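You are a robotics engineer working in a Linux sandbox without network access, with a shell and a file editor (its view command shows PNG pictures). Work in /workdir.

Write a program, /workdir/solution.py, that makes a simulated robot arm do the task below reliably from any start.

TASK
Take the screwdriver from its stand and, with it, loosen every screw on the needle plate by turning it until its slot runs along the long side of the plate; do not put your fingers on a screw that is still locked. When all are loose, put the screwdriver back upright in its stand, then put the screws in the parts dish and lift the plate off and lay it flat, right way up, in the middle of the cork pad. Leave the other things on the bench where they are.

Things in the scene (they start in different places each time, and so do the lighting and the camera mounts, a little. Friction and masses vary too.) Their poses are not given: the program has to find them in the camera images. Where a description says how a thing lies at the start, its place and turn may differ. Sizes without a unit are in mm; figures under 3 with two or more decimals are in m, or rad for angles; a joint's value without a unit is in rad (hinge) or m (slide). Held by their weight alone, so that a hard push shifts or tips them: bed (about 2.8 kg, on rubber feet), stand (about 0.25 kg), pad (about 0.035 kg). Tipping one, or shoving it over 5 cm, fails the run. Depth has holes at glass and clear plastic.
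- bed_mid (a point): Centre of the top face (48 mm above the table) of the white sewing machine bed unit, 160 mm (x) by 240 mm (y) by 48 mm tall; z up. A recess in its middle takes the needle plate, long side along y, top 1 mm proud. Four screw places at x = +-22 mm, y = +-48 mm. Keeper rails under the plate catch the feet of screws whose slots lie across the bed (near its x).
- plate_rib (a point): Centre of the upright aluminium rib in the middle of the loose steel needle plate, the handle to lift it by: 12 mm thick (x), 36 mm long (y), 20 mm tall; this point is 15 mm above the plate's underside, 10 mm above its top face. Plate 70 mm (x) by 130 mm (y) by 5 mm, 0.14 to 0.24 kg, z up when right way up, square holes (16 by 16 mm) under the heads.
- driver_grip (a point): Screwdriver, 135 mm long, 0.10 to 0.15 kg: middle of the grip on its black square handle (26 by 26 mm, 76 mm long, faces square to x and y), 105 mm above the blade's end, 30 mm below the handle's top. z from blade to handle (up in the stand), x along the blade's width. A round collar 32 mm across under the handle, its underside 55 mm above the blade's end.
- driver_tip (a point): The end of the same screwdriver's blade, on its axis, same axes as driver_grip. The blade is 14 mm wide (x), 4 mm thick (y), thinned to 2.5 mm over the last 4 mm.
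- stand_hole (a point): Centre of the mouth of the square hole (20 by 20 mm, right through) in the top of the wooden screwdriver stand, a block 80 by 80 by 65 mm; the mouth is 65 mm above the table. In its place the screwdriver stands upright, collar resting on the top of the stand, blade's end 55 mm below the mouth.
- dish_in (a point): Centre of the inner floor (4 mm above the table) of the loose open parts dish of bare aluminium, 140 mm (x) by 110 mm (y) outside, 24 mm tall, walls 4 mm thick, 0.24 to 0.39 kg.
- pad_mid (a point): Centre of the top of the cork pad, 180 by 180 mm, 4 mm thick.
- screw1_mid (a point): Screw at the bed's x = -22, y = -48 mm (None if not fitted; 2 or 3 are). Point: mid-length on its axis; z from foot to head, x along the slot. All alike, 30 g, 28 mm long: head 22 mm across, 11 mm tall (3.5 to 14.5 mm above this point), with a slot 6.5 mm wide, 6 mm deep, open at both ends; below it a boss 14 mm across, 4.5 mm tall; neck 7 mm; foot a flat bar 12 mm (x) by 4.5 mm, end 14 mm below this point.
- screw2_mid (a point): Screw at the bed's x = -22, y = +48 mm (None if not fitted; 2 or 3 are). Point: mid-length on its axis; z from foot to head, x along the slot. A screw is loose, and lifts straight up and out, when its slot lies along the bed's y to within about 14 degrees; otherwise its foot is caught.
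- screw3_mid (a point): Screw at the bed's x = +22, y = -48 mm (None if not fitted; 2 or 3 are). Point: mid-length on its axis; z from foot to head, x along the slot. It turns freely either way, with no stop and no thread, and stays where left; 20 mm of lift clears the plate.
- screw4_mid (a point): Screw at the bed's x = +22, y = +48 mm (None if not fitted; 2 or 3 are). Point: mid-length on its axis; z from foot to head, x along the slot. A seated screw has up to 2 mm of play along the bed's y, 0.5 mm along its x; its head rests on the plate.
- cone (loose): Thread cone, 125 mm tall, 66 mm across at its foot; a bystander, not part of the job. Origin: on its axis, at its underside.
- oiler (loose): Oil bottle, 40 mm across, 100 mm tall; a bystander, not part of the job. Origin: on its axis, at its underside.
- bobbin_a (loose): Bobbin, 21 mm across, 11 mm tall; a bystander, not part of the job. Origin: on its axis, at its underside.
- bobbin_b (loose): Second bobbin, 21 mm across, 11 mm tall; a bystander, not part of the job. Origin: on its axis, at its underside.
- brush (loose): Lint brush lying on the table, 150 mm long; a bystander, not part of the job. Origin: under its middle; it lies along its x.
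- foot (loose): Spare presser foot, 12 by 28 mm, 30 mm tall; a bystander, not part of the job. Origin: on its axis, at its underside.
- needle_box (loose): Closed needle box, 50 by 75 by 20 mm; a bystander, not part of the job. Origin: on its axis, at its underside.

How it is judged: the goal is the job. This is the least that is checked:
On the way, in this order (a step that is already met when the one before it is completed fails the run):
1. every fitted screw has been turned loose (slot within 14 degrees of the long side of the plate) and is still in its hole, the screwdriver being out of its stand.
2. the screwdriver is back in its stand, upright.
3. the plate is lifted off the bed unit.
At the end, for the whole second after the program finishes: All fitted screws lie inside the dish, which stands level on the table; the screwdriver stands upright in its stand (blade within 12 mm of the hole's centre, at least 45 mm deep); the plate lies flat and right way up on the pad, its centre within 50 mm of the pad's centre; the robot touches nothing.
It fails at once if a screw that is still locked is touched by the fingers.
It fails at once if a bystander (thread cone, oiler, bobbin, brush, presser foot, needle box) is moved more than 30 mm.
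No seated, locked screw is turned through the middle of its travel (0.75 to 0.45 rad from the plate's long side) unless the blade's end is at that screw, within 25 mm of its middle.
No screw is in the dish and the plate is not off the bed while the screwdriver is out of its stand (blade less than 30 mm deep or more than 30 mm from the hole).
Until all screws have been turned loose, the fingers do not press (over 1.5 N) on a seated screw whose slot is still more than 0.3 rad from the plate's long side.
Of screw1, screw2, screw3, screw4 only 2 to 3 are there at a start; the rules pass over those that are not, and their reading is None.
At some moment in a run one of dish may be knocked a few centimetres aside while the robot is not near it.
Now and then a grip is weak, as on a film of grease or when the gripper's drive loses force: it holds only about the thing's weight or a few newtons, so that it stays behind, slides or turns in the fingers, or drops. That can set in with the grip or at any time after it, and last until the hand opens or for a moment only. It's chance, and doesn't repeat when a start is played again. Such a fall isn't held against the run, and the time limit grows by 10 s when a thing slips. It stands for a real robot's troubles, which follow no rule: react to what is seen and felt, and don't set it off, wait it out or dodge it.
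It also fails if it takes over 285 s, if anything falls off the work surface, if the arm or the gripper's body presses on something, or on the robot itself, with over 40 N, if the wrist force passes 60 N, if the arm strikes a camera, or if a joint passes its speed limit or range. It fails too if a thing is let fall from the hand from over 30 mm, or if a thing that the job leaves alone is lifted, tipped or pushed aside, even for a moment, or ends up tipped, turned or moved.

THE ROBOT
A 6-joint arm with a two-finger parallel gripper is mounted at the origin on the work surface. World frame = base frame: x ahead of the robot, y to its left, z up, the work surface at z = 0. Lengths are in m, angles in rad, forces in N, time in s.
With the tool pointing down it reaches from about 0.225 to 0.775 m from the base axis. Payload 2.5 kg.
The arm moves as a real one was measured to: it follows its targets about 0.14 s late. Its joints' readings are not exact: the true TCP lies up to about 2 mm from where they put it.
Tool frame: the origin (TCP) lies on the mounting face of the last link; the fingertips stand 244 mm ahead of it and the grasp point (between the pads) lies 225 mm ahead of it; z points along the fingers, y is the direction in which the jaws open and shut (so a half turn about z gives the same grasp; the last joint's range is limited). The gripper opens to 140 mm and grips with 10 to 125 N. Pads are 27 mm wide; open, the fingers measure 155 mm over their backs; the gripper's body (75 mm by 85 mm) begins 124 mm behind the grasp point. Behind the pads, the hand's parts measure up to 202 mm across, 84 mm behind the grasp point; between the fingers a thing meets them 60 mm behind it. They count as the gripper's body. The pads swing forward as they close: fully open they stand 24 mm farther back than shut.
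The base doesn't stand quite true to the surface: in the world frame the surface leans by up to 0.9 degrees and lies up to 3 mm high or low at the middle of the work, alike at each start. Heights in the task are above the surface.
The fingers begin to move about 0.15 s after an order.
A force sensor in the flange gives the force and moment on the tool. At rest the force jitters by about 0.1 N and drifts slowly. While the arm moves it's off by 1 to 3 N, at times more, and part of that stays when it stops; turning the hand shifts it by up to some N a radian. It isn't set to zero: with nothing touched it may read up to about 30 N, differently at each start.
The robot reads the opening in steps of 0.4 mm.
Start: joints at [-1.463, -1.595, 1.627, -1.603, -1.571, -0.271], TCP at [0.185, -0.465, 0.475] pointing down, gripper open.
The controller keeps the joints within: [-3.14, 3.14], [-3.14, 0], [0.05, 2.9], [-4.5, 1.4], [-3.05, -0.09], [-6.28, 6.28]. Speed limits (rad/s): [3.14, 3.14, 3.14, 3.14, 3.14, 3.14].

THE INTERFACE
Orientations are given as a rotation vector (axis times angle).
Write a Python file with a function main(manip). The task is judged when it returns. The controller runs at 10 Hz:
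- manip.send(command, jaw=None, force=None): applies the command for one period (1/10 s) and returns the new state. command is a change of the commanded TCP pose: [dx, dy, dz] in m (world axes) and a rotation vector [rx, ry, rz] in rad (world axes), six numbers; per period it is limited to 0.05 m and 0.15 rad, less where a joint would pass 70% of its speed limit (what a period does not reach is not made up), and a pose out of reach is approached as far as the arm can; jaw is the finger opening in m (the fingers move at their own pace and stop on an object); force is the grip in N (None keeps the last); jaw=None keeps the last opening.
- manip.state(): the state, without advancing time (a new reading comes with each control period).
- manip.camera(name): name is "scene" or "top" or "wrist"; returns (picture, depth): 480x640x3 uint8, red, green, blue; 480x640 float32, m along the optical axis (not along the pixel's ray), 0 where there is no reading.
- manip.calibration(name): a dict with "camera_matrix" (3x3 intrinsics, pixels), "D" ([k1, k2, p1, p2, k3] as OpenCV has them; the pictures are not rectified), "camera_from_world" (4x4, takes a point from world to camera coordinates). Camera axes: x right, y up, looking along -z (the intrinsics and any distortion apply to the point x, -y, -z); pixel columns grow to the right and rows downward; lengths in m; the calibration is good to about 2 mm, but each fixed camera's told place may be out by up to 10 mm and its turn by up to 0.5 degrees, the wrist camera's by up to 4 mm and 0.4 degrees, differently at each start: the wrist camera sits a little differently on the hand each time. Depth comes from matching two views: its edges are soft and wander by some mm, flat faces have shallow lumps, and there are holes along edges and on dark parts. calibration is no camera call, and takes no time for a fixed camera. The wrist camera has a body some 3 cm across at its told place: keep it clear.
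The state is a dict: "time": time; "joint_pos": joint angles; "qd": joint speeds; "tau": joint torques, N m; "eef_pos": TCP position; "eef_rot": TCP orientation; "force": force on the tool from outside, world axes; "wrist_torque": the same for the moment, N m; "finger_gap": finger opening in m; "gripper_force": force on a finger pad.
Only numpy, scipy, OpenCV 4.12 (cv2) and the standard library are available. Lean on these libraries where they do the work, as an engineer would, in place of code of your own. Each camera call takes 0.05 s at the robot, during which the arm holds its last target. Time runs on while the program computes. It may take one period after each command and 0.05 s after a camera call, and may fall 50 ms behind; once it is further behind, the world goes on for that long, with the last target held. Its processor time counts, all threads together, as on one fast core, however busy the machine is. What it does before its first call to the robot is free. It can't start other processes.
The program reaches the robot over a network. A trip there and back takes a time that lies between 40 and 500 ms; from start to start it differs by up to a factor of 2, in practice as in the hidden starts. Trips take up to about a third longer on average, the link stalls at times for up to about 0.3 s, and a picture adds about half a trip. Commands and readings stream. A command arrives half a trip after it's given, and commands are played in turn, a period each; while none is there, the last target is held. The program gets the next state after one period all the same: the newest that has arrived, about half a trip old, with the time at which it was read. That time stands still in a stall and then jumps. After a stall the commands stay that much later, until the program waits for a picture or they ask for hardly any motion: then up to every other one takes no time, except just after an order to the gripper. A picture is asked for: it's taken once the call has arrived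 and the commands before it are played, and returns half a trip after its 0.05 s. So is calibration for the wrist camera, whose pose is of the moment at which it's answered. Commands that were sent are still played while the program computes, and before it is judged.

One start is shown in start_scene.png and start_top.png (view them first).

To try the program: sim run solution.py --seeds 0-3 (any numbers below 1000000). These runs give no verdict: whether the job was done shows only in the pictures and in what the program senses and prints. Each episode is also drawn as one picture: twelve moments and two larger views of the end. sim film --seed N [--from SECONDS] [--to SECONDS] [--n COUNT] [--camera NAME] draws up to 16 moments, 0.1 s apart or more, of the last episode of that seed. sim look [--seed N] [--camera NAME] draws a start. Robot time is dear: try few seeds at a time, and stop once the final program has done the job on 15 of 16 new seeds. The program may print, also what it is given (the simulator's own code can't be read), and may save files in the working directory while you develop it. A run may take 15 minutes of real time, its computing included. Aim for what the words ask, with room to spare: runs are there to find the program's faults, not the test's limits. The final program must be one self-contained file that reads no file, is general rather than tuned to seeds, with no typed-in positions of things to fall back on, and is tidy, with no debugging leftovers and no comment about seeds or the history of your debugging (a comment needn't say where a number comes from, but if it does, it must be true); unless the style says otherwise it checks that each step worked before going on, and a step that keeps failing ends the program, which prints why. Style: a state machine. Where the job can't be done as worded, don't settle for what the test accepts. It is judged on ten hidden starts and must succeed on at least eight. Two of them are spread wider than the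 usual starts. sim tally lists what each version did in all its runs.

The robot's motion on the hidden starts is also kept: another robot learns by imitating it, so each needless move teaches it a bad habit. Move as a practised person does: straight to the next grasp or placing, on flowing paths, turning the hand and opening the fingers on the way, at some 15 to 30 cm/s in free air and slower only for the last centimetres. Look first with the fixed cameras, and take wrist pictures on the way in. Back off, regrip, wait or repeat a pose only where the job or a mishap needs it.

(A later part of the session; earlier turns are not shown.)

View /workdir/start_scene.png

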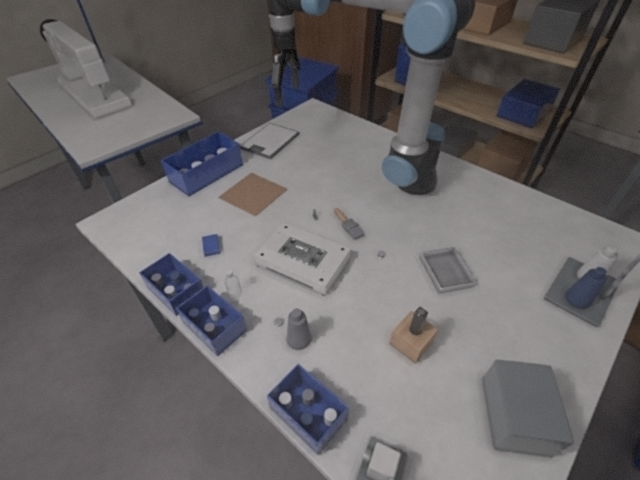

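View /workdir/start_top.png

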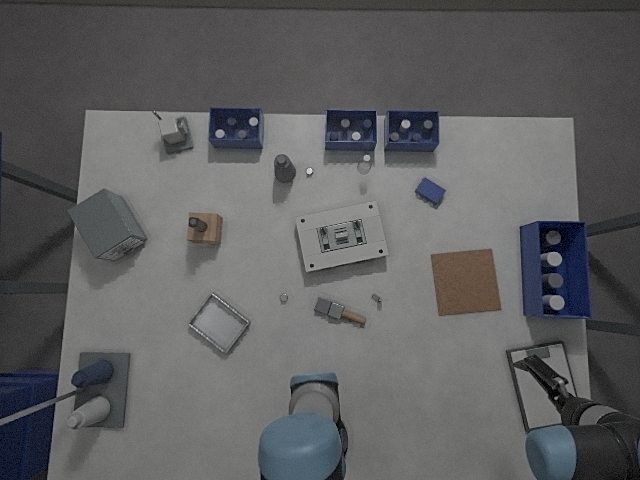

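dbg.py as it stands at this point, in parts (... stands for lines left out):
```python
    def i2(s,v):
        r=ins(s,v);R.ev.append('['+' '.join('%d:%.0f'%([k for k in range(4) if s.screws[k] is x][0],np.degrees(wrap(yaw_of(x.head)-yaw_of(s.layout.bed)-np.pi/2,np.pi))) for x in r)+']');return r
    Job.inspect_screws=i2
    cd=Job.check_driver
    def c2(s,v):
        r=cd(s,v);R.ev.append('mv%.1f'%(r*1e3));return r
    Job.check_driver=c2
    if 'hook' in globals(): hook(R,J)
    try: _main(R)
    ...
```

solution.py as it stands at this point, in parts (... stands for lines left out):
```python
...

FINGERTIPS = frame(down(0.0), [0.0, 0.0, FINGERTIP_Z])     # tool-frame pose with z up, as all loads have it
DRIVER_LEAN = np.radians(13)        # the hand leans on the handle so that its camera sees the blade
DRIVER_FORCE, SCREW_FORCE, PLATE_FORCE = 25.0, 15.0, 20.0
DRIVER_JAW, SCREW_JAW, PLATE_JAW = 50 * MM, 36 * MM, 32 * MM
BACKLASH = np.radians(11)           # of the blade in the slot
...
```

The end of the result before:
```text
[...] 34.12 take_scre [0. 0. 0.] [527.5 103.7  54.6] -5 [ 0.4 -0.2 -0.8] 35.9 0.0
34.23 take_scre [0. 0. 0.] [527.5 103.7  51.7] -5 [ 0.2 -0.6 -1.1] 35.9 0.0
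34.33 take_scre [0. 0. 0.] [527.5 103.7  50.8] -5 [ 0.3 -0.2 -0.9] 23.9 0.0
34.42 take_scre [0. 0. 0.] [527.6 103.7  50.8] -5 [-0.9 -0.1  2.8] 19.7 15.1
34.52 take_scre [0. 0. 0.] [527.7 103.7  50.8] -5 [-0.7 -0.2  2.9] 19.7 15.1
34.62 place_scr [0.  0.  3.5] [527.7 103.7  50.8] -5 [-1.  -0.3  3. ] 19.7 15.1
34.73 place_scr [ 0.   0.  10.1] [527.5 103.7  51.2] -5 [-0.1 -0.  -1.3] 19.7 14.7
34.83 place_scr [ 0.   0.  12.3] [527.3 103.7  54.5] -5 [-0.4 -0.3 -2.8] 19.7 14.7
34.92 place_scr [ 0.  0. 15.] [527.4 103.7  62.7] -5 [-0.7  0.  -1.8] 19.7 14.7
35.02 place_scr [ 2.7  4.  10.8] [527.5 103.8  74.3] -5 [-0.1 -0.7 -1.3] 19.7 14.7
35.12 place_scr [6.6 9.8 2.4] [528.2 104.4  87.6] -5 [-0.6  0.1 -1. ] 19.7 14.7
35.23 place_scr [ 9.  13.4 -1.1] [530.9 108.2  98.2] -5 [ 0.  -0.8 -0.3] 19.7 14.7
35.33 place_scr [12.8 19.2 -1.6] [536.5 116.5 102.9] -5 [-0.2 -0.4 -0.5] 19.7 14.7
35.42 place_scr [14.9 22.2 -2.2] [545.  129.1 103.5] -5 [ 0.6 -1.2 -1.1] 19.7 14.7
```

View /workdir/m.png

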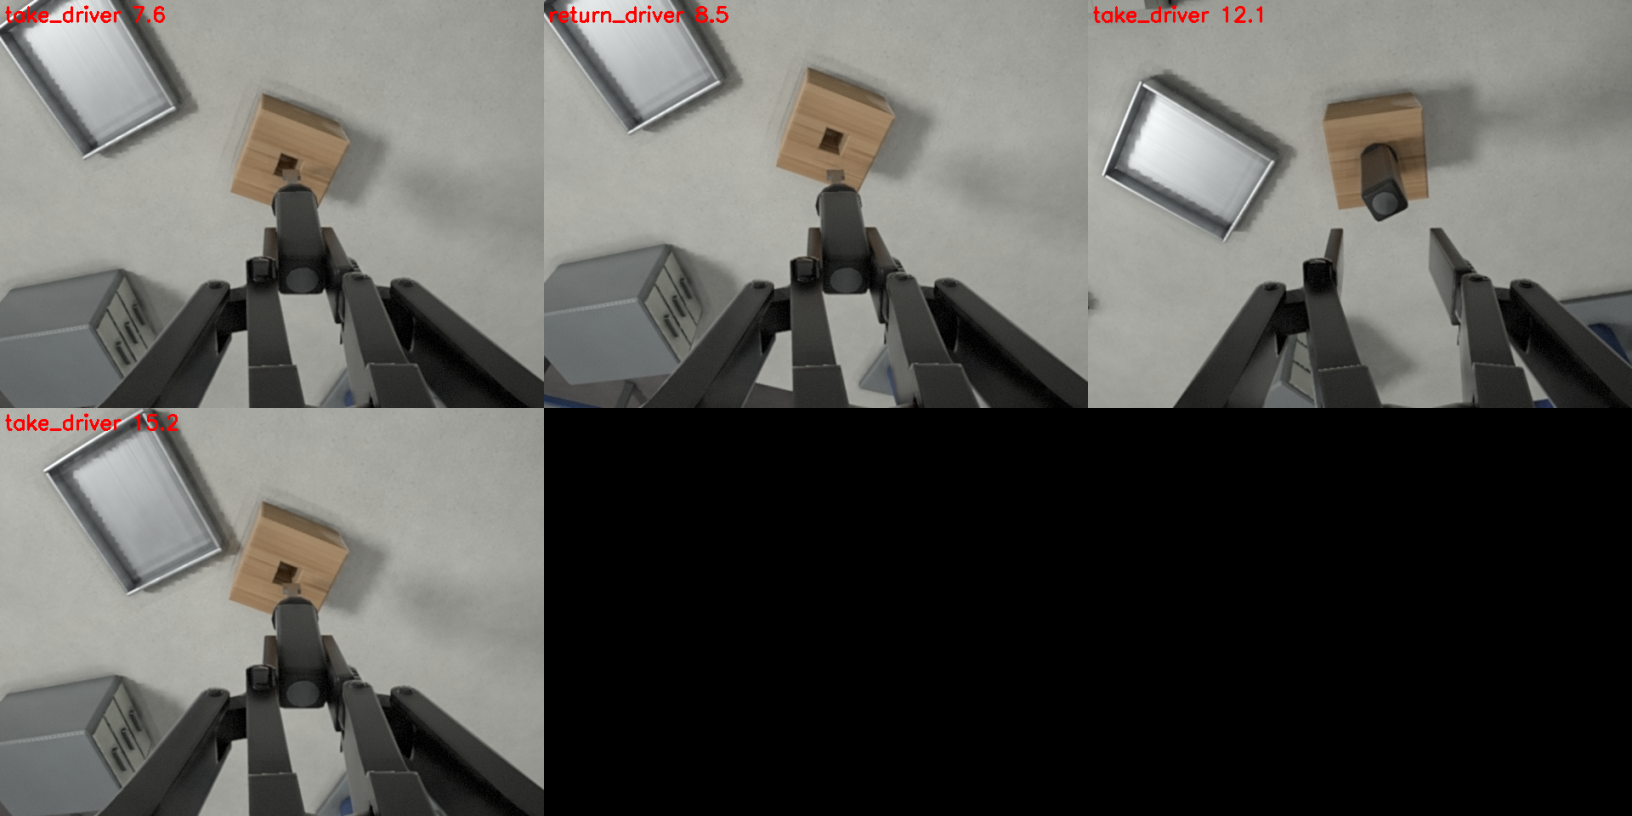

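```bash
cd /workdir; cat > h.py <<'E'
def hook(R,J):
    def t(s):
        print(' '.join('%.1f/%d'%(x[4]['finger_gap']*1e3,x[4]['gripper_force']) for x in R.log[-14:]));raise Failure('test')
    Job.loosen=t;Job.return_driver=t;Job.recover_driver=t
E
cat dev.py h.py > t.py; for s in 7 7 1; do sim run t.py --seeds $s | grep -v -e drawn -e peaks; done; sed -i 's/= 25.0, 15.0, 20.0/= 45.0, 15.0, 20.0/' t.py;  for s in 7 7 1; do sim run t.py --seeds $s | grep -v -e drawn -e peaks; done
```

```text
seed 7: ran (9.07 s, 0.16 s of it while the program computed)
  printed:
    50.2/0 42.1/0 25.5/25 25.5/25 25.5/25 25.5/25 25.5/25 25.5/25 25.5/25 25.5/25 25.5/25 25.5/25 25.5/25 25.5/25
    stopped: test
    survey@0.0 take_driver@0.5 mv0.2
    rec 653_42 blade 1.5707963267948966
1 run
seed 7: ran (9.09 s, 0.17 s of it while the program computed)
  printed:
    50.2/0 42.1/0 25.5/25 25.5/25 25.5/25 25.5/24 25.5/24 25.5/24 25.5/24 25.5/24 25.5/24 25.5/24 25.5/24 25.5/24
    stopped: test
    survey@0.0 take_driver@0.5 mv0.7
    rec 653_42 blade 1.5707963267948966
1 run
seed 1: ran (8.71 s, 0.15 s of it while the program computed)
  printed:
    50.2/0 35.9/0 25.5/25 25.5/25 25.5/25 25.5/25 25.5/25 25.5/25 25.5/25 25.5/25 25.5/25 25.5/25 25.5/25 25.5/25
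    stopped: test
    survey@0.0 take_driver@0.4 mv1.0
    rec 443_107 blade 1.5707963267948966
1 run
seed 7: ran (9.06 s, 0.15 s of it while the program computed)
  printed:
    50.2/0 40.1/0 25.1/44 25.1/44 25.1/44 25.1/43 25.1/43 25.1/43 25.1/43 25.1/43 25.1/43 25.1/43 25.1/43 25.1/43
    stopped: test
    survey@0.0 take_driver@0.5 mv0.3
    rec 652_41 blade 1.5707963267948966
1 run
seed 7: ran (8.57 s, 0.16 s of it while the program computed)
  printed:
    7.1 s, take_driver: the load slipped out of the fingers
    50.2/0 50.2/0 50.2/0 50.2/0 42.1/0 25.1/44 25.1/44 25.1/44 25.9/7 25.9/6 25.9/5 25.9/3 25.5/6 10.4/0
    stopped: test
    survey@0.0 take_driver@0.5
    rec 653_42 blade None
1 run
seed 1: ran (8.71 s, 0.15 s of it while the program computed)
  printed:
    50.2/0 35.9/0 25.1/44 25.1/44 25.1/44 25.1/44 25.1/44 25.1/44 25.1/44 25.1/44 25.1/44 25.1/44 25.1/44 25.1/44
    stopped: test
    survey@0.0 take_driver@0.4 mv0.9
    rec 443_107 blade 1.5707963267948966
1 run
```

```bash
cd /workdir; python3 - <<'E'
def rep(s,a,b):
    assert s.count(a)==1,(a,s.count(a));return s.replace(a,b)
s=open('part1.py').read()
s=rep(s,'''    def brown(self):''','''    def solid(self):
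        """Mask of the wrist picture's trustworthy points: beyond the fingers, and off the soft edges."""
        square = np.ones((3, 3), np.uint8)
        spread = cv2.dilate(self.depth, square) - cv2.erode(np.where(self.valid, self.depth, np.float32(9)), square)
        return (self.depth > 0.25) & (spread < 7 * MM)

    def brown(self):''')
s=rep(s,"DRIVER_LONG, DRIVER_GRIP, HANDLE_WIDE, BLADE_IN_STAND = 135 * MM, 105 * MM, 26 * MM, 55 * MM",
"DRIVER_LONG, DRIVER_GRIP, BLADE_IN_STAND = 135 * MM, 105 * MM, 55 * MM\nHANDLE_WIDE, HANDLE_LONG, HANDLE_DOME = 26 * MM, 76 * MM, 1 * MM")
s=rep(s,"PLATE_SIZE, PLATE_THICK, RIB_TALL, RIB_THICK = (0.070, 0.130), 5 * MM, 20 * MM, 12 * MM","PLATE_SIZE, PLATE_THICK, PLATE_PROUD = (0.070, 0.130), 5 * MM, 1 * MM\nRIB_SIZE, RIB_TALL = (0.012, 0.036), 20 * MM")
s=rep(s,'''def fit_plane(''','''def within(pose, size, points, margin=0.0):
    """Which points lie over the rectangle `size` centred on the pose, widened by `margin`."""
    return (np.abs(local(pose, points)[..., :2]) < np.array(size) / 2 + margin).all(axis=-1)


def axes(z, towards_x):
    """The rotation with this z whose x is nearest to `towards_x`."""
    z = z / np.linalg.norm(z)
    y = np.cross(z, towards_x)
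    y /= np.linalg.norm(y)
    return np.c_[np.cross(y, z), y, z]


def footprint(points, cell=2 * MM):
    """Area that the points cover, seen from above."""
    return len(np.unique(np.floor(points[:, :2] / cell), axis=0)) * cell ** 2


def fit_plane(''')
open('part1.py','w').write(s)

s=open('part2.py').read()
s=rep(s,"seen[:, 2] - DRIVER_LONG]","seen[:, 2] - DRIVER_LONG - HANDLE_DOME]")
s=rep(s,"    axes = down(0.0) @ turn(\"y\", -lean)\n    return frame(axes, np.array([x, 0.0, z]) - axes[:, 2] * DRIVER_LONG)","    rotation = down(0.0) @ turn(\"y\", -lean)\n    return frame(rotation, np.array([x, 0.0, z]) - rotation[:, 2] * DRIVER_LONG)")
s=rep(s,'''        self.fitted = []
''','''        self.bystanders = self.obstacles[~(within(self.bed, BED_SIZE, self.obstacles, 12 * MM)
                                           | within(self.stand, STAND_SIZE, self.obstacles, 25 * MM)
                                           | within(self.dish, DISH_SIZE, self.obstacles, 10 * MM))]
        self.fitted = []
''')
s=rep(s,'''        self.obstacles += by
        self.table[2] += by[2] - self.table[:2] @ by[:2]
''','''        self.obstacles += by
        self.bystanders += by
        self.table[2] += by[2] - self.table[:2] @ by[:2]

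    def support(self, table, points):
        """Height of what a thing at these places would lie on."""
        top = np.select([within(self.bed, BED_SIZE, points, 4 * MM), within(self.stand, STAND_SIZE, points, 4 * MM),
                         within(self.dish, DISH_SIZE, points), within(self.pad, PAD_SIZE, points)],
                        [BED_TOP + PLATE_PROUD, STAND_TOP, DISH_WALL, PAD_THICK], 0.0)
        return level(table, points) + top

    def strays(self, view, table, heads):
        """Mask of what stands out in a wrist picture and was not there at first.

        `heads` are the tops of the screws that are still seated.
        """
        mask = view.solid() & on_bench(view.points)
        points = view.points[mask]
        new = points[:, 2] > self.support(table, points) + 6 * MM
        new &= ~(within(self.dish, DISH_SIZE, points, 6 * MM) & ~within(self.dish, DISH_SIZE, points, -8 * MM)
                 & (points[:, 2] < self.dish[2, 3] + DISH_TALL))
        new &= ~(within(self.bed, RIB_SIZE, points, 4 * MM) & (points[:, 2] < self.bed[2, 3] + RIB_TALL + 3 * MM))
        for head in heads:
            new &= (np.linalg.norm(points[:, :2] - head[:2], axis=1) > 13 * MM) | (points[:, 2] > head[2] + 2 * MM)
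        flattened = [1.0, 1.0, 0.4]
        new[new] = spatial.KDTree(self.bystanders * flattened).query(points[new] * flattened)[0] > 11 * MM
        mask[mask] = new
        return mask
''')
s=rep(s,'''class Layout:''','''def on_bench(points):
    """Which points lie over the part of the bench where the work is."""
    return (points[..., 0] > 0.12) & (points[..., 0] < 0.9) & (np.abs(points[..., 1]) < 0.65)


class Layout:''')
s=rep(s,'''        middle = np.array([0.5, 0.0])
        x, y = view.points[..., 0], view.points[..., 1]
        bench = view.valid & (x > 0.12) & (x < 0.9) & (np.abs(y) < 0.65)
''','''        bench = view.valid & on_bench(view.points)
''')
s=rep(s,"find_dish(view, self.table, middle, 0.5)","find_dish(view, self.table, self.bed[:3, 3], 0.65)")
s=rep(s,'''    points = view.points[view.valid]
    points = points[::1 + len(points[np.abs(points[:, 0] - centre[0]) < 0.05]) // 30000]
''','''    points = view.points[view.valid & on_bench(view.points)]
''')
s+='''

def find_plate(view):
    """Pose of the plate's underside (x along its long side), lying flat or aslant, from its rib."""
    solid = view.solid()
    z = np.where(view.valid, view.points[..., 2], np.float32(1))
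    narrow = cv2.morphologyEx(z, cv2.MORPH_TOPHAT, np.ones((45, 45), np.uint8))
    points = view.points[solid].astype(float)
    for blob in view.blobs(solid & (narrow > 13 * MM) & (narrow < 45 * MM), 250):
        centre = blob[blob[:, 2] > np.median(blob[:, 2])].mean(axis=0)
        around = points[np.linalg.norm(points - centre, axis=1) < 38 * MM]
        face = around[spatial.KDTree(blob[:, :2]).query(around[:, :2])[0] > 5 * MM]
        if len(face) < 300:
            continue
        plane = fit_plane(face, np.array([40, 8, 3, 1.5]) * MM)
        on_face = frame(axes(np.r_[-plane[:2], 1.0], heading(0.0)), [*centre[:2], level(plane, centre)])
        seen = local(on_face, around)
        top = seen[np.abs(seen[:, 2] - RIB_TALL) < 2.5 * MM]
        if len(top) < 150:
            continue
        top = top[spatial.KDTree(top).query(top, 12)[0][:, -1] < 3 * MM]
        middle, sides, angle = rectangle(top)
        if np.abs(sides - RIB_SIZE).max() < 5 * MM:
            return on_face @ flat([*middle, -PLATE_THICK], angle + np.pi / 2)
    return None


def find_held_plate(view, expected):
    """Tool-frame pose of the held plate, which may have slid or swung since it was at `expected`."""
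    points = local(view.hand @ expected, view.points[view.valid][::5])
    points = points[within(np.eye(4), (0.11, 0.05), points) & (np.abs(points[:, 1]) > 16 * MM)
                    & (np.abs(points[:, 2] + 5 * MM) < 25 * MM)]
    if len(points) < 100:
        return expected
    plane = fit_plane(points, np.array([20, 6, 2]) * MM)
    return expected @ frame(axes(np.r_[-plane[:2], 1.0], heading(0.0)), [0.0, 0.0, plane[2] - PLATE_THICK])


def off_driver(points):
    """Distance from points, given in the screwdriver's frame, to its surface (negative inside)."""
    x, y, z = points.T
    handle = np.maximum(np.maximum(np.abs(x), np.abs(y)) - HANDLE_WIDE / 2,
                        np.abs(z - DRIVER_LONG + HANDLE_LONG / 2) - HANDLE_LONG / 2)
    collar = np.maximum(np.hypot(x, y) - 16 * MM, np.abs(z - 57 * MM) - 2 * MM)
    shaft = np.maximum(np.hypot(x, y) - 4 * MM, np.abs(z - 28 * MM) - 28 * MM)
    return np.minimum(np.minimum(handle, collar), shaft)


def find_fallen_driver(view, strays):
    """Pose of the screwdriver among the strays, its x through the face of the handle that looks up."""
    handle = max(view.blobs(strays, 500), key=len, default=None)
    if handle is None:
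        return None
    centre = np.median(handle, axis=0).astype(float)
    points = view.points[strays]
    points = points[np.linalg.norm(points - centre, axis=1) < 0.11]
    points = points[::1 + len(points) // 900].astype(float)
    along = np.linalg.eigh(np.cov(handle.T))[1][:, 2]
    fits = []
    for rotation in (axes(along, UP), axes(-along, UP), axes(UP, view.pose[:3, 3] - centre)):
        start = frame(rotation, centre - rotation[:, 0] * HANDLE_WIDE / 2)

        def pose(x):
            nudge = frame(Rotation.from_rotvec(x[3:] / 0.04).as_matrix(), x[:3])
            return start @ nudge @ frame(np.eye(3), -UP * (DRIVER_LONG - HANDLE_LONG / 2))

        fit = optimize.least_squares(lambda x: off_driver(local(pose(x), points)), np.zeros(6),
                                     loss="cauchy", f_scale=2 * MM, x_scale=MM, max_nfev=40)
        fits.append((fit.cost, (np.abs(fit.fun) < 2.5 * MM).mean(), pose(fit.x)))
    _, agreement, driver = min(fits, key=lambda fit: fit[0])
    seen = local(driver, handle)
    if agreement < 0.7 or np.ptp(seen[np.abs(off_driver(seen)) < 2.5 * MM, 2]) < 0.6 * HANDLE_LONG:
        return None
    return max((driver @ flat(np.zeros(3), k * np.pi / 2) for k in range(4)), key=lambda pose: pose[2, 0])
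'''
open('part2.py','w').write(s)

s=open('part3.py').read()
s=rep(s,"TURN_ARM = 0.19                                 # m of path that one rad of turning counts for","TURN_ARM, TILT_ARM = 0.19, 0.4                  # m of path that a rad of turning or tilting counts for")
s=rep(s,'''def plan_path(start, legs):
    """One pose per period along the legs, with rounded corners and bounded acceleration."""
''','''def plan_path(start, legs, turn_arm):
    """One pose per period along the legs, with rounded corners and bounded acceleration."""
    arms = np.array([TILT_ARM, TILT_ARM, turn_arm])

''')
s=rep(s,"TURN_ARM * Rotation","arms * Rotation");s=rep(s,"s[3:] / TURN_ARM","s[3:] / arms")
a=s.index('    def yield_to_force');b=s.index('    def feed(')
s=s[:a]+'''    def move(self, legs, load, jaw=None, limit=15.0, landing=0.0):
        """Take the tool-frame pose `load` along the legs.

        A change of force by over `limit` stops the move. That counts as arrival within `landing`
        of the end, and else raises Blocked.
        """
        unloaded, start, to_hand = self.force, self.pose @ load, np.linalg.inv(load)
        overhang = np.linalg.norm((start - self.pose)[:2, 3])
        for pose in plan_path(start, legs, max(TURN_ARM, 1.6 * overhang)):
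            self.step(pose @ to_hand, jaw)
            drift = FORCE_DRIFT * Rotation.from_matrix(pose[:3, :3] @ start[:3, :3].T).magnitude()
            if np.linalg.norm(self.force - unloaded) > limit + drift:
                self.step(self.measured())
                if np.linalg.norm((self.pose @ load - legs[-1].pose)[:3, 3]) < landing:
                    return
                raise Blocked

'''+s[b:]
s=rep(s,'''                self.yield_to_force()
            if reached''','''                break
            if reached''')
s=rep(s,'''        self.yield_to_force()
''','''        self.step(self.measured())
        raise Blocked
''')
s=rep(s,"\n# The hand stands","FORCE_DRIFT = 6.0                               # N that the sensor may shift by in a rad of turning\n\n# The hand stands")
s=rep(s,'''            wound_up = abs(self.state["joint_pos"][5] - (option - now)) > 3.6
''','''            wound_up = max(abs(self.state["joint_pos"][5] - (option - now)) - 3.8, 0.0)
''')
s=rep(s,'''    """Least distance from the points to the fingers and to the wider parts behind them."""''','''    """Least distance from the points to the fingers, their links, the gripper's body and the camera."""''')
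s=rep(s,"(45 * MM, 65 * MM, 0.102)]","(45 * MM, 65 * MM, 0.102), (95 * MM, 60 * MM, 0.04)]")
open('part3.py','w').write(s)
E
cat > part4.py <<'E'


# ---------------------------------------------------------------- the job

FINGERTIPS = frame(down(0.0), [0.0, 0.0, FINGERTIP_Z])     # in the tool frame, z up as for every load
DRIVER_LEAN = np.radians(13)        # the hand leans on the handle so that its camera sees the blade
DRIVER_FORCE, SCREW_FORCE, PLATE_FORCE = 40.0, 15.0, 20.0
DRIVER_JAW, SCREW_JAW, PLATE_JAW, SEARCH_JAW = 48 * MM, 34 * MM, 32 * MM, 110 * MM
BACKLASH = np.radians(11)           # of the blade in the slot
LOOSE_WITHIN, STILL_LOOSE_WITHIN = np.radians(9), np.radians(14)
SCREW_FOOTPRINT = 400 * MM ** 2     # about the same however a screw lies
TRIES = 5

# (radius, height above the lowest point) of the hand and what it carries.
EMPTY_HAND = [(0.035, 0.0), (0.075, 0.06)]
LEANING_HAND = [(0.07, 0.0), (0.25, 0.07)]
WITH_DRIVER = [(0.012, 0.0), (0.03, 0.055), (0.11, 0.14)]
WITH_SCREW = [(0.025, 0.0), (0.07, 0.08)]
WITH_PLATE = [(0.075, 0.0)]


def gripped_driver(lean, along=DRIVER_GRIP, aside=0.0):
    """Tool-frame pose of the screwdriver with its point (aside, 0, along) at the grasp point."""
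    return frame(down(0.0) @ turn("y", -lean), UP * GRASP_Z) @ frame(np.eye(3), [-aside, 0.0, -along])


def reach_cost(hand):
    """Zero where the arm's wrist is comfortably within reach for this hand pose, else growing."""
    radius = np.linalg.norm(apply(hand, [0, 0, -0.1])[:2])
    return 60.0 * max(radius - 0.74, 0.32 - radius, 0.0)


def descent(goal, straight):
    """Legs that bend onto the goal's z axis `straight` above it and creep over the last stretch."""
    axis = goal[:3, 2]
    return [Leg(shifted(goal, axis * (straight + 12 * MM)), 0.2, 12 * MM),
            Leg(shifted(goal, axis * 8 * MM), APPROACH), Leg(goal, CREEP)]


@dataclass(eq=False)
class Screw:
    """One of the plate's four screw places."""
    place: np.ndarray
    status: str                 # locked, turned (and not seen since), loose or out
    head: np.ndarray = None     # pose of the top of its head, x along the slot, as last seen
    turns: int = 0


class Job:
    """The state machine. Each state is a method that returns the next state, or None at the end.

    survey -> take_driver -> loosen (each screw) -> return_driver -> take_screw <-> place_screw
    -> take_plate -> lay_plate -> finish. A load that slips is looked for where it was taken, or
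    by recover_driver, recover_screw or recover_plate.
    """

    def __init__(self, manip):
        self.arm = Arm(manip)
        self.setbacks = Counter()
        self.layout = None
        self.stand_seen = self.bed_seen = False
        self.screws = []
        self.screw = None           # the place whose screw is on its way to the dish
        self.in_dish = 0
        self.plate = None           # pose of its underside once it has been moved
        self.load = FINGERTIPS      # tool-frame pose of the lowest point of the hand or of what it holds
        self.rise = 0.0             # straight lift with which the next move has to begin
        self.taken_at = self.lost_at = None
        self.blade_turn = None      # from the held handle's x to the blade's width
        self.work_yaw = None        # of the hand over the screws

    def run(self):
        state = self.survey
        while state is not None:
            try:
                state = state()
            except Slipped:
                self.setback(state, "the load slipped out of the fingers")
                state = self.after_slip(state)
            except Blocked:
                self.setback(state, "the move was blocked")
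                state = self.after_block(state)

    def setback(self, state, why):
        """Note that a state has failed, and end the job if it keeps failing. Returns the state."""
        print(f"{self.arm.state['time']:.1f} s, {state.__name__}: {why}")
        self.setbacks[state] += 1
        if self.setbacks[state] > TRIES:
            raise Failure(f"{state.__name__} keeps failing: {why}")
        return state

    def after_slip(self, state):
        self.lost_at = (self.arm.measured() @ self.load)[:3, 3]
        self.arm.held_gap, self.load, self.rise = None, FINGERTIPS, 0.0
        stayed = np.linalg.norm((self.lost_at - self.taken_at)[:2]) < 30 * MM
        if state == self.place_screw:
            return self.take_screw if stayed and self.screw else self.recover_screw
        if state == self.lay_plate:
            return self.take_plate if stayed else self.recover_plate
        at_stand = np.linalg.norm(self.lost_at[:2] - self.layout.stand[:2, 3]) < 30 * MM
        return self.take_driver if at_stand else self.recover_driver

    def after_block(self, state):
        if self.arm.held_gap is not None and state in (self.place_screw, self.lay_plate):
            if np.linalg.norm(self.here()[:3, 3] - self.taken_at) < 12 * MM:
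                self.arm.set_jaw(self.arm.held_gap + 12 * MM)
                state = self.after_slip(state)
        elif self.arm.held_gap is not None and state != self.loosen:
            state = self.return_driver
        self.rise = 20 * MM
        return state

    # ---- helpers

    def here(self):
        return self.arm.pose @ self.load

    def travel(self, goal, envelope, jaw=None, then=()):
        """Carry the load over the obstacles to `goal`, and on along the legs `then`."""
        obstacles, stand = self.layout.obstacles, self.layout.stand
        if self.blade_turn is not None:
            obstacles = obstacles[~within(stand, STAND_SIZE, obstacles, 25 * MM) | (obstacles[:, 2] < stand[2, 3] + 5 * MM)]
        legs = route(self.here(), goal, self.rise, obstacles, envelope)
        self.rise = 0.0
        self.arm.move(legs + list(then), self.load, jaw)

    def hold(self, pose, rise):
        """Take the gripped thing, whose lowest point has this world pose, as the load."""
        self.load, self.taken_at, self.rise = np.linalg.inv(self.arm.pose) @ pose, pose[:3, 3], rise

    def let_go(self, jaw, rise):
        self.arm.set_jaw(jaw)
        self.load, self.rise = FINGERTIPS, rise

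    def with_status(self, *statuses):
        return [screw for screw in self.screws if screw.status in statuses]

    def head_point(self, screw):
        if screw.head is not None:
            return screw.head[:3, 3]
        return apply(self.layout.bed, [*screw.place, PLATE_PROUD + HEAD_TALL])

    def inspect_screws(self, view):
        """Update every screw place that the picture shows; returns the screws seen."""
        bed = self.layout.bed
        top = surface(view, self.layout.table + UP * BED_TOP, bed[:3, 3], 0.1)
        seen, errors = [], []
        for screw in self.screws:
            nominal = apply(bed, [*screw.place, PLATE_PROUD + HEAD_TALL])
            expected = np.r_[nominal[:2], level(top, nominal) + PLATE_PROUD + HEAD_TALL]
            found, head = inspect_place(view, expected, 7 * MM if self.bed_seen else 15 * MM)
            if found == "empty":
                screw.status = "out"
            elif found == "screw":
                askew = abs(wrap(yaw_of(head) - yaw_of(bed) - np.pi / 2, np.pi))
                allowed = LOOSE_WITHIN if screw.status in ("locked", "turned") else STILL_LOOSE_WITHIN
                screw.status, screw.head = "loose" if askew < allowed else "locked", head
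                seen.append(screw)
                errors.append(head[:3, 3] - nominal)
        if errors:
            self.layout.bed, self.bed_seen = shifted(bed, np.mean(errors, axis=0)), True
        return seen

    def driver_is_firm(self, view):
        """Measure the screwdriver in the fingers; returns whether it has kept its place there."""
        held = find_held_driver(view, self.load)
        if held is None:
            if self.arm.state["finger_gap"] < HANDLE_WIDE / 2:
                raise Slipped
            return False
        moved, self.load = np.linalg.norm(held[:3, 3] - self.load[:3, 3]), held
        return moved < 4 * MM and self.arm.state["gripper_force"] > 0.3 * DRIVER_FORCE

    def driver_is_docked(self):
        """Whether the scene camera shows the top of the handle over the stand."""
        view, stand = self.arm.look("scene", settle=0), self.layout.stand
        table = surface(view, self.layout.table, stand[:3, 3], 0.25)
        points = view.points[view.near(stand[:3, 3], 40 * MM)]
        top = level(table, stand[:3, 3]) + STAND_TOP + DRIVER_LONG - BLADE_IN_STAND
        return (np.abs(points[:, 2] - top) < 12 * MM).sum() > 15

    def look_at_dish(self, view):
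        """Update the dish's pose from a picture, if it shows the dish; returns whether it did."""
        layout = self.layout
        dish = find_dish(view, surface(view, layout.table, layout.dish[:3, 3], 0.22), layout.dish[:3, 3], 0.09)
        if dish is not None:
            layout.dish = dish
        return dish is not None

    def free_spot(self, view, yaw):
        """Where on the dish's floor the held screw and the hand have the most room."""
        dish, known = self.layout.dish, self.layout.obstacles
        things = view.points[view.near(dish[:3, 3], 0.1) & view.solid()][::5]
        things = things[np.abs(things[:, 2] - dish[2, 3] - 0.021) < 0.014]
        known = known[within(dish, DISH_SIZE, known, 0.12) & (known[:, 2] > dish[2, 3] + 0.04)]
        crowd, to_hand = spatial.KDTree(things[:, :2]), np.linalg.inv(self.load)
        spots = apply(dish, [[x, y, 0] for x in np.linspace(-0.036, 0.036, 7) for y in np.linspace(-0.022, 0.022, 5)])
        in_sight = view.sample(view.points[..., 2], spots) < dish[2, 3] + 0.035
        room = (np.minimum(crowd.query(spots[:, :2])[0], 34 * MM) + 8 * MM * in_sight
                - 0.03 * np.linalg.norm(spots - dish[:3, 3], axis=1))

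        def merit(option):
            i, twist = option
            hand = flat(spots[i], yaw + twist) @ to_hand
            return (room[i] + 2 * min(clearance(hand, SCREW_JAW, things), 4 * MM)
                    + 2 * min(clearance(hand, SCREW_JAW, known), 20 * MM) - 4 * MM * abs(twist))

        i, twist = max(((i, twist) for i in np.argsort(-room)[:14] for twist in (0.0, 0.7, -0.7)), key=merit)
        return flat(spots[i], yaw + twist)

    def search(self):
        """Wrist pictures of the place where the load was lost, from ever higher and other sides.

        Yields each with the table's plane and the mask of what is new on the bench.
        """
        layout, yaw = self.layout, yaw_of(self.here())
        for height, twist in ((0.17, 0.0), (0.22, np.pi / 2), (0.27, np.pi / 2), (0.32, np.pi / 2)):
            yaw = self.arm.choose_yaw(yaw + twist, np.pi / 2, lambda option: 3.0 * twist * (abs(wrap(option - yaw)) < 1))
            above = np.r_[self.lost_at[:2], level(layout.table, self.lost_at) + height]
            self.travel(flat(above - heading(yaw) * 30 * MM, yaw), EMPTY_HAND, SEARCH_JAW)
            view = self.arm.look()
            table = surface(view, layout.table, self.lost_at, 0.3)
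            self.look_at_dish(view)
            yield view, table, layout.strays(view, table, [self.head_point(s) for s in self.screws if s.status != "out"])

    # ---- states

    def survey(self):
        correction = hand_eye_correction(self.arm.look(settle=0))
        if correction is None:
            return self.setback(self.survey, "the fingertips are not clear in the wrist picture")
        self.arm.camera_on_hand = correction @ self.arm.camera_on_hand
        self.layout = Layout(self.arm.look("top", settle=0))
        self.screws = [Screw(place, "locked" if fitted else "out")
                       for place, fitted in zip(SCREW_PLACES, self.layout.fitted)]
        return self.take_driver

    def take_driver(self):
        arm, layout = self.arm, self.layout
        grip = gripped_driver(DRIVER_LEAN)
        to_hand = np.linalg.inv(grip)
        self.blade_turn = None
        tip = layout.stand[:3, 3] - UP * BLADE_IN_STAND
        yaw = arm.choose_yaw(yaw_of(self.here() if self.stand_seen else layout.bed), np.pi / 2,
                             lambda yaw: reach_cost(flat(tip, yaw) @ to_hand))
        self.travel(flat(tip + UP * 80 * MM - heading(yaw) * 10 * MM, yaw) @ to_hand @ FINGERTIPS,
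                    EMPTY_HAND, DRIVER_JAW)
        view = arm.look()
        stand = find_stand(view, layout.stand)
        if stand is not None:
            if not self.stand_seen:
                layout.shift(stand[:3, 3] - layout.stand[:3, 3])
            layout.stand, self.stand_seen = stand, True
        handle = find_handle(view, layout.stand)
        if handle is None:
            self.setback(self.take_driver, "the screwdriver is not upright in its stand")
            self.lost_at = layout.stand[:3, 3]
            return self.take_driver if self.taken_at is None else self.recover_driver
        if not self.with_status("locked", "turned"):
            return self.take_screw

        tip = np.r_[handle[:2, 3], layout.stand[2, 3] - BLADE_IN_STAND]
        yaw = arm.choose_yaw(yaw_of(handle), np.pi / 2, lambda yaw: reach_cost(flat(tip, yaw) @ to_hand))
        arm.move(descent(flat(tip, yaw), 45 * MM), grip, limit=10.0)
        if not arm.grip(DRIVER_FORCE, 22 * MM, 29 * MM):
            self.let_go(DRIVER_JAW, 45 * MM)
            return self.setback(self.take_driver, "the fingers did not close on the handle")
        self.hold(flat(tip, yaw), 0.0)
        self.blade_turn = 0.0
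        arm.move([Leg(flat(tip + UP * (BLADE_IN_STAND + 35 * MM), yaw), 0.18)], self.load)
        view = arm.look()
        if not self.driver_is_firm(view):
            self.setback(self.take_driver, "the screwdriver is not firm in the fingers")
            return self.return_driver
        broadside = blade_is_broadside(view, view.hand @ self.load)
        if broadside is None:
            self.setback(self.take_driver, "the blade is not clear in the picture")
            return self.return_driver
        self.blade_turn = np.pi / 2 if broadside else 0.0
        self.work_yaw = arm.choose_yaw(yaw_of(layout.bed) + self.blade_turn, np.pi,
                                       lambda yaw: reach_cost(flat(layout.bed[:3, 3], yaw) @ to_hand))
        return self.loosen

    def loosen(self):
        """Look at the next screw, and turn it if it is locked.

        Those on the camera's side come first, so that they stay in sight to be checked.
        """
        arm, bed_yaw = self.arm, yaw_of(self.layout.bed)
        waiting = self.with_status("locked") or self.with_status("turned")
        if not waiting:
            return self.return_driver
        forward = heading(self.work_yaw - bed_yaw)[:2].round()
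        screw = min(waiting, key=lambda s: np.linalg.norm(self.head_point(s) - self.here()[:3, 3])
                    - 10.0 * (s.place @ forward) * (s.status == "locked"))
        if screw.status == "turned":
            yaw = yaw_of(self.here())
        elif screw.head is None:
            yaw = self.work_yaw
        else:
            yaw = nearest(yaw_of(screw.head) + self.blade_turn, self.work_yaw, np.pi)
        self.travel(flat(self.head_point(screw) + UP * 30 * MM - heading(yaw) * 14 * MM, yaw), WITH_DRIVER)
        view = arm.look()
        firm = self.driver_is_firm(view)
        seen = self.inspect_screws(view)
        if not firm:
            self.setback(self.loosen, "the screwdriver is not firm in the fingers")
            return self.return_driver
        if screw.status in ("loose", "out"):
            return self.loosen
        if screw not in seen:
            return self.setback(self.loosen, "the screw is not in sight")
        if screw.turns >= TRIES:
            raise Failure("a screw does not come loose")

        slot = yaw_of(screw.head)
        yaw = nearest(slot + self.blade_turn, yaw, np.pi)
        twist = wrap(bed_yaw + np.pi / 2 - slot, np.pi)
        mouth, depth, unloaded = screw.head[:3, 3], SLOT_DEEP - MM, arm.force
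        arm.move([Leg(flat(mouth + UP * 10 * MM, yaw), APPROACH, 6 * MM), Leg(flat(mouth, yaw), CREEP)],
                 self.load, limit=8.0)
        arm.feed(depth, unloaded)
        screw.status, screw.turns = "turned", screw.turns + 1
        arm.move([Leg(flat(mouth - UP * depth, yaw + twist + np.sign(twist) * BACKLASH), 0.22)], self.load)
        arm.move([Leg(flat(mouth - UP * depth, yaw + twist), 0.22)], self.load)
        self.rise = depth + 2 * MM
        return self.loosen

    def return_driver(self):
        arm, layout = self.arm, self.layout
        mouth, to_hand = layout.stand[:3, 3], np.linalg.inv(self.load)
        leaning = abs(lean_of(self.load)) > 2.5 * DRIVER_LEAN

        def cost(yaw):
            hand = flat(mouth - UP * BLADE_IN_STAND, yaw) @ to_hand
            return reach_cost(hand) + 200.0 * max(20 * MM - clearance(hand, DRIVER_JAW, layout.bystanders), 0.0)

        yaw = arm.choose_yaw(yaw_of(self.here()), np.pi / 6, cost)
        self.travel(flat(mouth + UP * 35 * MM - heading(yaw) * 12 * MM, yaw), LEANING_HAND if leaning else WITH_DRIVER)
        view = arm.look()
        self.driver_is_firm(view)
        hole = find_hole(view, layout.stand)
        if hole is not None:
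            layout.stand[:3, 3] = mouth = hole
        seat = flat(mouth - UP * (BLADE_IN_STAND - 0.5 * MM), yaw)
        arm.move([Leg(flat(mouth + UP * 12 * MM, yaw), APPROACH, 7 * MM), Leg(flat(mouth - UP * 4 * MM, yaw), CREEP),
                  Leg(shifted(seat, UP * 7 * MM), APPROACH), Leg(seat, CREEP)], self.load, limit=8.0, landing=20 * MM)
        self.let_go(DRIVER_JAW, 45 * MM)
        self.blade_turn = None
        return self.take_driver if self.with_status("locked", "turned") else self.take_screw

    def take_screw(self):
        arm, layout = self.arm, self.layout
        dropped, self.screw = self.screw, None
        if not dropped and not self.with_status("loose"):
            return self.take_plate
        screw = dropped or min(self.with_status("loose"),
                               key=lambda s: np.linalg.norm(self.head_point(s) - self.here()[:3, 3]))
        yaw = arm.choose_yaw(yaw_of(layout.bed) + np.pi / 2, np.pi)
        self.travel(flat(self.head_point(screw) + UP * 35 * MM - heading(yaw) * 12 * MM, yaw), EMPTY_HAND, SCREW_JAW)
        seen = self.inspect_screws(arm.look())
        if not self.in_dish and not dropped and not self.driver_is_docked():
            self.setback(self.take_screw, "the screwdriver is not seen in its stand")
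            return self.take_driver
        if self.with_status("locked"):
            if self.in_dish:
                raise Failure("a screw is locked again, and others are already in the dish")
            self.setback(self.take_screw, "a screw is locked again")
            return self.take_driver
        if screw not in seen:
            self.setback(self.take_screw, "the screw is not seated in its hole")
            screw.status, self.lost_at = "out", self.head_point(screw)
            return self.recover_screw

        top = screw.head[:3, 3]
        arm.move(descent(flat(top - UP * (HEAD_TALL - 1.5 * MM), yaw), 12 * MM), FINGERTIPS, limit=8.0, landing=3 * MM)
        if not arm.grip(SCREW_FORCE, 13 * MM, 25 * MM):
            self.let_go(SCREW_JAW, 15 * MM)
            return self.setback(self.take_screw, "the fingers did not close on the screw's head")
        self.hold(flat(top - UP * SCREW_LONG, yaw), 22 * MM)
        self.screw, screw.status = screw, "out"
        return self.place_screw

    def place_screw(self):
        arm, layout = self.arm, self.layout
        yaw = yaw_of(self.here())
        above = (55 + 25 * self.setbacks[self.look_at_dish]) * MM
        self.travel(flat(layout.dish[:3, 3] + UP * above - heading(yaw) * 25 * MM, yaw), WITH_SCREW)
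        view = arm.look()
        if not self.look_at_dish(view):
            self.setback(self.look_at_dish, "the dish is not in sight")
            return self.place_screw
        spot = self.free_spot(view, yaw)
        arm.move(descent(shifted(spot, UP * 2 * MM), 28 * MM), self.load, limit=8.0, landing=15 * MM)
        self.let_go(max(SCREW_JAW, arm.held_gap + 8 * MM), 20 * MM)
        self.screw, self.in_dish = None, self.in_dish + 1
        return self.take_screw

    def take_plate(self):
        arm, layout = self.arm, self.layout
        seated = layout.bed @ flat([0, 0, PLATE_PROUD - PLATE_THICK], np.pi / 2)
        plate = seated if self.plate is None else self.plate
        yaw = arm.choose_yaw(yaw_of(plate), np.pi)
        self.travel(flat(plate[:3, 3] + UP * 65 * MM - heading(yaw) * 20 * MM, yaw), EMPTY_HAND, PLATE_JAW)
        view = arm.look()
        if self.plate is None and self.inspect_screws(view):
            self.setback(self.take_plate, "a screw is still in the plate")
            return self.take_screw
        found = find_plate(view)
        if found is None:
            self.setback(self.take_plate, "the plate is not where it was")
            self.lost_at = plate[:3, 3]
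            return self.recover_plate
        self.plate = plate = found @ flat(np.zeros(3), np.pi * (found[:3, 0] @ heading(yaw) < 0))
        arm.move(descent(plate @ flat([0, 0, PLATE_THICK + 3 * MM], 0.0), 20 * MM), FINGERTIPS, limit=8.0, landing=5 * MM)
        if not arm.grip(PLATE_FORCE, 7 * MM, 15 * MM):
            self.let_go(PLATE_JAW, 20 * MM)
            return self.setback(self.take_plate, "the fingers did not close on the rib")
        self.hold(plate, 8 * MM + 0.06 * np.linalg.norm(plate[:2, 2]))
        return self.lay_plate

    def lay_plate(self):
        arm, layout = self.arm, self.layout
        yaw = yaw_of(self.here())
        self.travel(flat(layout.pad[:3, 3] + UP * 40 * MM, yaw), WITH_PLATE)
        view = arm.look()
        self.load = find_held_plate(view, self.load)
        cork = view.points[view.near(layout.pad[:3, 3], 0.085) & view.brown()]
        if len(cork) > 500:
            layout.pad[2, 3] = level(fit_plane(cork[::5].astype(float), (5 * MM, 2 * MM)), layout.pad[:3, 3])
        goal = flat(layout.pad[:3, 3] + UP * MM, yaw)
        arm.move(descent(goal, 10 * MM), self.load, limit=8.0, landing=15 * MM)
        self.let_go(PLATE_JAW, 20 * MM)
        self.plate = goal
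        return self.finish

    def finish(self):
        """Draw the hand back and check the plate."""
        yaw = yaw_of(self.here())
        self.travel(flat(self.plate[:3, 3] + UP * 80 * MM - heading(yaw) * 20 * MM, yaw), EMPTY_HAND)
        plate = find_plate(self.arm.look())
        if plate is not None and self.on_pad(plate):
            return None
        self.setback(self.finish, "the plate is not flat in the middle of the pad")
        return self.take_plate

    def on_pad(self, plate):
        off = plate[:3, 3] - self.layout.pad[:3, 3]
        return np.linalg.norm(off[:2]) < 15 * MM and abs(off[2]) < 4 * MM and plate[2, 2] > np.cos(np.radians(3))

    def recover_driver(self):
        """Pick the fallen screwdriver up with the hand aslant, and bring it upright for its stand."""
        arm, layout = self.arm, self.layout
        for view, _, strays in self.search():
            if find_handle(view, layout.stand) is not None:
                return self.take_driver
            driver = find_fallen_driver(view, strays)
            if driver is not None:
                break
        else:
            raise Failure("the fallen screwdriver is not in sight")
        self.lost_at = apply(driver, UP * DRIVER_GRIP)
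        around = view.points[view.solid() & view.near(self.lost_at, 0.25)][::6]
        around = around[off_driver(local(driver, around)) > 6 * MM]
        raised = np.arcsin(driver[2, 2])
        jaw = HANDLE_WIDE + 14 * MM

        def merit(option):
            pose, lean, along, aside = option
            hand = pose @ np.linalg.inv(gripped_driver(lean, along, aside))
            return (8 * min(clearance(hand, jaw, around), 3.5 * MM) - aside - 0.2 * abs(along - DRIVER_GRIP)
                    - 0.01 * lean - 0.01 * reach_cost(hand))

        rolled_level = frame(axes(driver[:3, 2], UP), driver[:3, 3])
        leans = np.clip(np.radians([50, 60, 70]) - raised, DRIVER_LEAN, np.radians(70))
        pose, *how = max(itertools.product((driver, rolled_level), leans, np.array([90, 105, 118]) * MM,
                                           np.array([0, 4, 8, 11, 14, 18]) * MM), key=merit)
        hand = pose @ np.linalg.inv(gripped_driver(*how))
        if clearance(hand, jaw, around) < MM:
            return self.setback(self.recover_driver, "there is no room to grasp the fallen screwdriver")
        tips = hand @ FINGERTIPS
        self.blade_turn = 0.0
        self.travel(shifted(tips, tips[:3, 2] * 70 * MM), LEANING_HAND, jaw, then=descent(tips, 35 * MM)[:1])
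        arm.move(descent(tips, 35 * MM)[1:], FINGERTIPS, limit=8.0, landing=3 * MM)
        if not arm.grip(DRIVER_FORCE, 20 * MM, 30 * MM):
            self.let_go(jaw, 40 * MM)
            return self.setback(self.recover_driver, "the fingers did not close on the handle")
        self.hold(pose, 0.0)
        near = np.linalg.norm(around[:, :2] - pose[:2, 3], axis=1) < 0.12
        lifted = shifted(pose, UP * max(around[near, 2].max(initial=0.0) + 30 * MM - pose[2, 3], 50 * MM))
        arm.move([Leg(lifted, APPROACH, 20 * MM), Leg(frame(axes(UP, -pose[:3, 2] + 0.1 * pose[:3, 0]) , lifted[:3, 3]))], self.load)
        return self.return_driver

    def recover_screw(self):
        """Find the fallen screw: in the dish it may stay, anywhere else it is picked up."""
        arm, layout = self.arm, self.layout
        self.screw, seated = None, len(self.with_status("loose"))
        for view, table, strays in self.search():
            if self.plate is None and self.inspect_screws(view) and len(self.with_status("loose", "locked")) > seated:
                return self.take_screw
            screw = find_fallen_screw(view, strays, layout, table)
            if screw is not None:
                break
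            inside = view.points[strays & within(layout.dish, DISH_SIZE, view.points)]
            if footprint(inside) > (self.in_dish + 0.5) * SCREW_FOOTPRINT:
                self.in_dish += 1
                return self.take_screw
        else:
            raise Failure("the fallen screw is not in sight")
        self.lost_at = screw[:3, 3]
        around = view.points[view.solid() & view.near(self.lost_at, 0.12)][::3]
        around = around[(np.linalg.norm((around - self.lost_at)[:, :2], axis=1) > 18 * MM)
                        & (around[:, 2] > self.lost_at[2] + 3 * MM)]
        now, jaw = yaw_of(self.here()), SCREW_JAW + 4 * MM

        def tips(option):
            twist, aside, above = option
            yaw = nearest(yaw_of(screw) + twist, now, np.pi)
            return flat(self.lost_at + heading(yaw) * aside + UP * above, yaw)

        def merit(option):
            twist, aside, above = option
            room = clearance(tips(option) @ np.linalg.inv(FINGERTIPS), jaw, around)
            return 8 * min(room, 3 * MM) - 5 * MM * abs(twist) - 0.7 * abs(aside) - above

        goal = tips(max(itertools.product(np.radians(np.arange(-75, 91, 15)), np.array([0, -4, 4, -8, 8]) * MM,
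                                          np.array([2.5, 7, 12]) * MM), key=merit))
        self.travel(shifted(goal, UP * 60 * MM), EMPTY_HAND, jaw, then=descent(goal, 35 * MM)[:1])
        arm.move(descent(goal, 35 * MM)[1:], FINGERTIPS, limit=8.0, landing=6 * MM)
        if not arm.grip(SCREW_FORCE, 6 * MM, 33 * MM):
            self.let_go(jaw, 30 * MM)
            return self.setback(self.recover_screw, "the fingers did not close on the fallen screw")
        self.hold(flat(self.lost_at, yaw_of(goal)), 25 * MM)
        return self.place_screw

    def recover_plate(self):
        for view, _, _ in self.search():
            plate = find_plate(view)
            if plate is not None:
                self.plate = plate
                return None if self.on_pad(plate) else self.take_plate
        raise Failure("the fallen plate is not in sight with its rib up")


def main(manip):
    try:
        Job(manip).run()
        print("done")
    except Failure as why:
        print(f"stopped: {why}")
E
cat >> part2.py <<'E'


def find_fallen_screw(view, strays, layout, table):
    """Pose of the ground under the head of a stray screw outside the dish; x is along it if it lies."""
    outside = strays & ~within(layout.dish, DISH_SIZE, view.points, -DISH_WALL)
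    for blob in sorted(view.blobs(outside, 150), key=len, reverse=True):
        top = np.percentile(blob[:, 2], 97)
        head = blob[blob[:, 2] > top - 5 * MM].mean(axis=0)
        ground = layout.support(table, blob.mean(axis=0)[None])[0]
        sides = rectangle(blob)[1]
        if 12 * MM < top - ground < 36 * MM and 12 * MM < sides[0] and 17 * MM < sides[1] < 40 * MM:
            shank = blob[np.linalg.norm((blob - head)[:, :2], axis=1) > 12 * MM]
            along = (shank.mean(axis=0) - head) if len(shank) > 10 else view.hand[:3, 0]
            return flat([*head[:2], ground], np.arctan2(along[1], along[0]))
    return None
E
sed -i 's/^from collections import Counter/import itertools\nfrom collections import Counter/' part1.py
python3 - <<'E'
s=open('/workdir/dbg.py').read()
s=s.replace("cd=Job.check_driver","cd=Job.driver_is_firm").replace("r=cd(s,v);R.ev.append('mv%.1f'%(r*1e3));return r","l=s.load;r=cd(s,v);R.ev.append('mv%.1f'%(np.linalg.norm((l-s.load)[:3,3])*1e3));return r").replace("Job.check_driver=c2","Job.driver_is_firm=c2")
s=s.replace("    b=J[0]","    print('gaps',[(round(a[4]['finger_gap']*1e3,1),round(a[4]['gripper_force'])) for a,b in zip(R.log,R.log[1:]) if a[4]['gripper_force']>3 and (a[0]!=b[0] and a[0] in('take_screw','take_plate') or b[2] and b[2]>0 and a[2] is None)])\n    b=J[0]")
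open('/workdir/dbg.py','w').write(s)
E
sh mk.sh; sim run dev.py --seeds 3-6
```

```text
seed 3: ran (61.73 s, 0.72 s of it while the program computed)
  peaks (forces smoothed over 0.04 s; joint_speed as a share of its limit): {'wrist_N': 6.11, 'joint_speed': 0.42}
  printed:
    done
    survey@0.0 take_driver@0.5 mv0.5 loosen@7.3 mv3.1 [0:-88 2:78] loosen@13.1 mv0.1 [0:-2 1:-65 2:77] loosen@19.1 mv0.3 [0:-2 1:-62 2:0] loosen@25.2 mv0.2 [0:0 1:-3 2:1] loosen@26.2 return_driver@26.2 mv0.4 take_screw@29.3 [0:-2 1:-2 2:-1] place_screw@33.5 take_screw@37.4 [0:-2 2:1] place_screw@40.8 take_screw@44.6 [0:-2] place_screw@48.0 take_screw@52.1 take_plate@52.1 [] lay_plate@55.6 finish@59.0
    gaps [(25.1, 46), (19.7, 15), (19.7, 15), (19.7, 15), (19.7, 15), (19.7, 15), (19.7, 15), (10.8, 22), (10.8, 21)]
    rec 455_68 blade None
seed 4: ran (52.61 s, 0.56 s of it while the program computed)
  peaks (forces smoothed over 0.04 s; joint_speed as a share of its limit): {'wrist_N': 59.96, 'joint_speed': 0.45}
  printed:
    29.0 s, place_screw: the move was blocked
    29.8 s, take_screw: the move was blocked
    done
    survey@0.0 take_driver@0.5 mv1.9 loosen@7.3 mv0.1 [1:82 3:70] loosen@13.5 mv0.2 [1:1 3:70] loosen@19.0 mv0.1 [1:3 3:0] loosen@20.0 return_driver@20.0 mv0.2 take_screw@24.1 [1:0 3:-1] place_screw@28.7 take_screw@29.4 take_screw@29.8 [1:-8 3:1] place_screw@32.5 take_screw@36.0 [1:-7] place_screw@39.2 take_screw@42.9 take_plate@42.9 [] lay_plate@46.3 finish@49.9
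    gaps [(25.1, 40), (17.4, 31), (17.4, 46), (17.4, 43), (17.8, 29), (17.8, 28), (10.8, 22), (10.8, 21)]
    rec 536_-3 blade None
seed 5: ran (62.51 s, 0.65 s of it while the program computed)
  peaks (forces smoothed over 0.04 s; joint_speed as a share of its limit): {'wrist_N': 3.11, 'joint_speed': 0.44}
  printed:
    done
    survey@0.0 take_driver@0.5 mv0.9 loosen@7.6 mv0.3 [0:75 2:66 3:67] loosen@13.8 mv0.1 [0:1 2:66] loosen@19.1 mv0.1 [0:1 2:1 3:67] loosen@24.5 mv0.1 [0:-1 2:3 3:0] loosen@25.5 return_driver@25.5 mv0.2 take_screw@29.1 [0:0 2:-1 3:1] place_screw@33.6 take_screw@37.3 [0:-1 2:2] place_screw@40.9 take_screw@45.0 [0:1] place_screw@48.6 take_screw@52.6 take_plate@52.6 [] lay_plate@56.2 finish@59.8
    gaps [(25.1, 40), (19.3, 15), (19.3, 15), (19.3, 15), (19.3, 15), (19.3, 15), (19.3, 15), (10.8, 22), (10.8, 22)]
    rec 636_-67 blade None
seed 6: ran (66.42 s, 0.71 s of it while the program computed)
  peaks (forces smoothed over 0.04 s; joint_speed as a share of its limit): {'wrist_N': 4.21, 'joint_speed': 0.41}
  printed:
    7.2 s, take_driver: the load slipped out of the fingers
    done
    survey@0.0 take_driver@0.4 take_driver@7.2 mv1.2 loosen@10.5 mv1.8 [0:-67 2:86 3:-89] loosen@16.6 mv0.1 [0:-2 2:85] loosen@22.9 mv0.5 [0:-2 2:1 3:-89] loosen@29.0 mv0.1 [0:-4 2:0 3:-0] loosen@30.0 return_driver@30.0 mv0.3 take_screw@33.6 [0:-2 2:1 3:-2] place_screw@37.8 take_screw@41.3 [0:-1 2:5] place_screw@45.0 take_screw@49.2 [0:0] place_screw@52.7 take_screw@56.7 take_plate@56.7 [] lay_plate@60.5 finish@63.7
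    gaps [(25.5, 18), (19.7, 15), (19.7, 15), (19.7, 15), (19.7, 15), (19.7, 15), (19.7, 15), (10.8, 22), (10.8, 21)]
    rec 503_56 blade None
seed 3 drawn, picture: /workdir/pics/film_34_3.png
seed 4 drawn, picture: /workdir/pics/film_34_4.png
seed 5 drawn, picture: /workdir/pics/film_34_5.png
seed 6 drawn, picture: /workdir/pics/film_34_6.png
4 run
```

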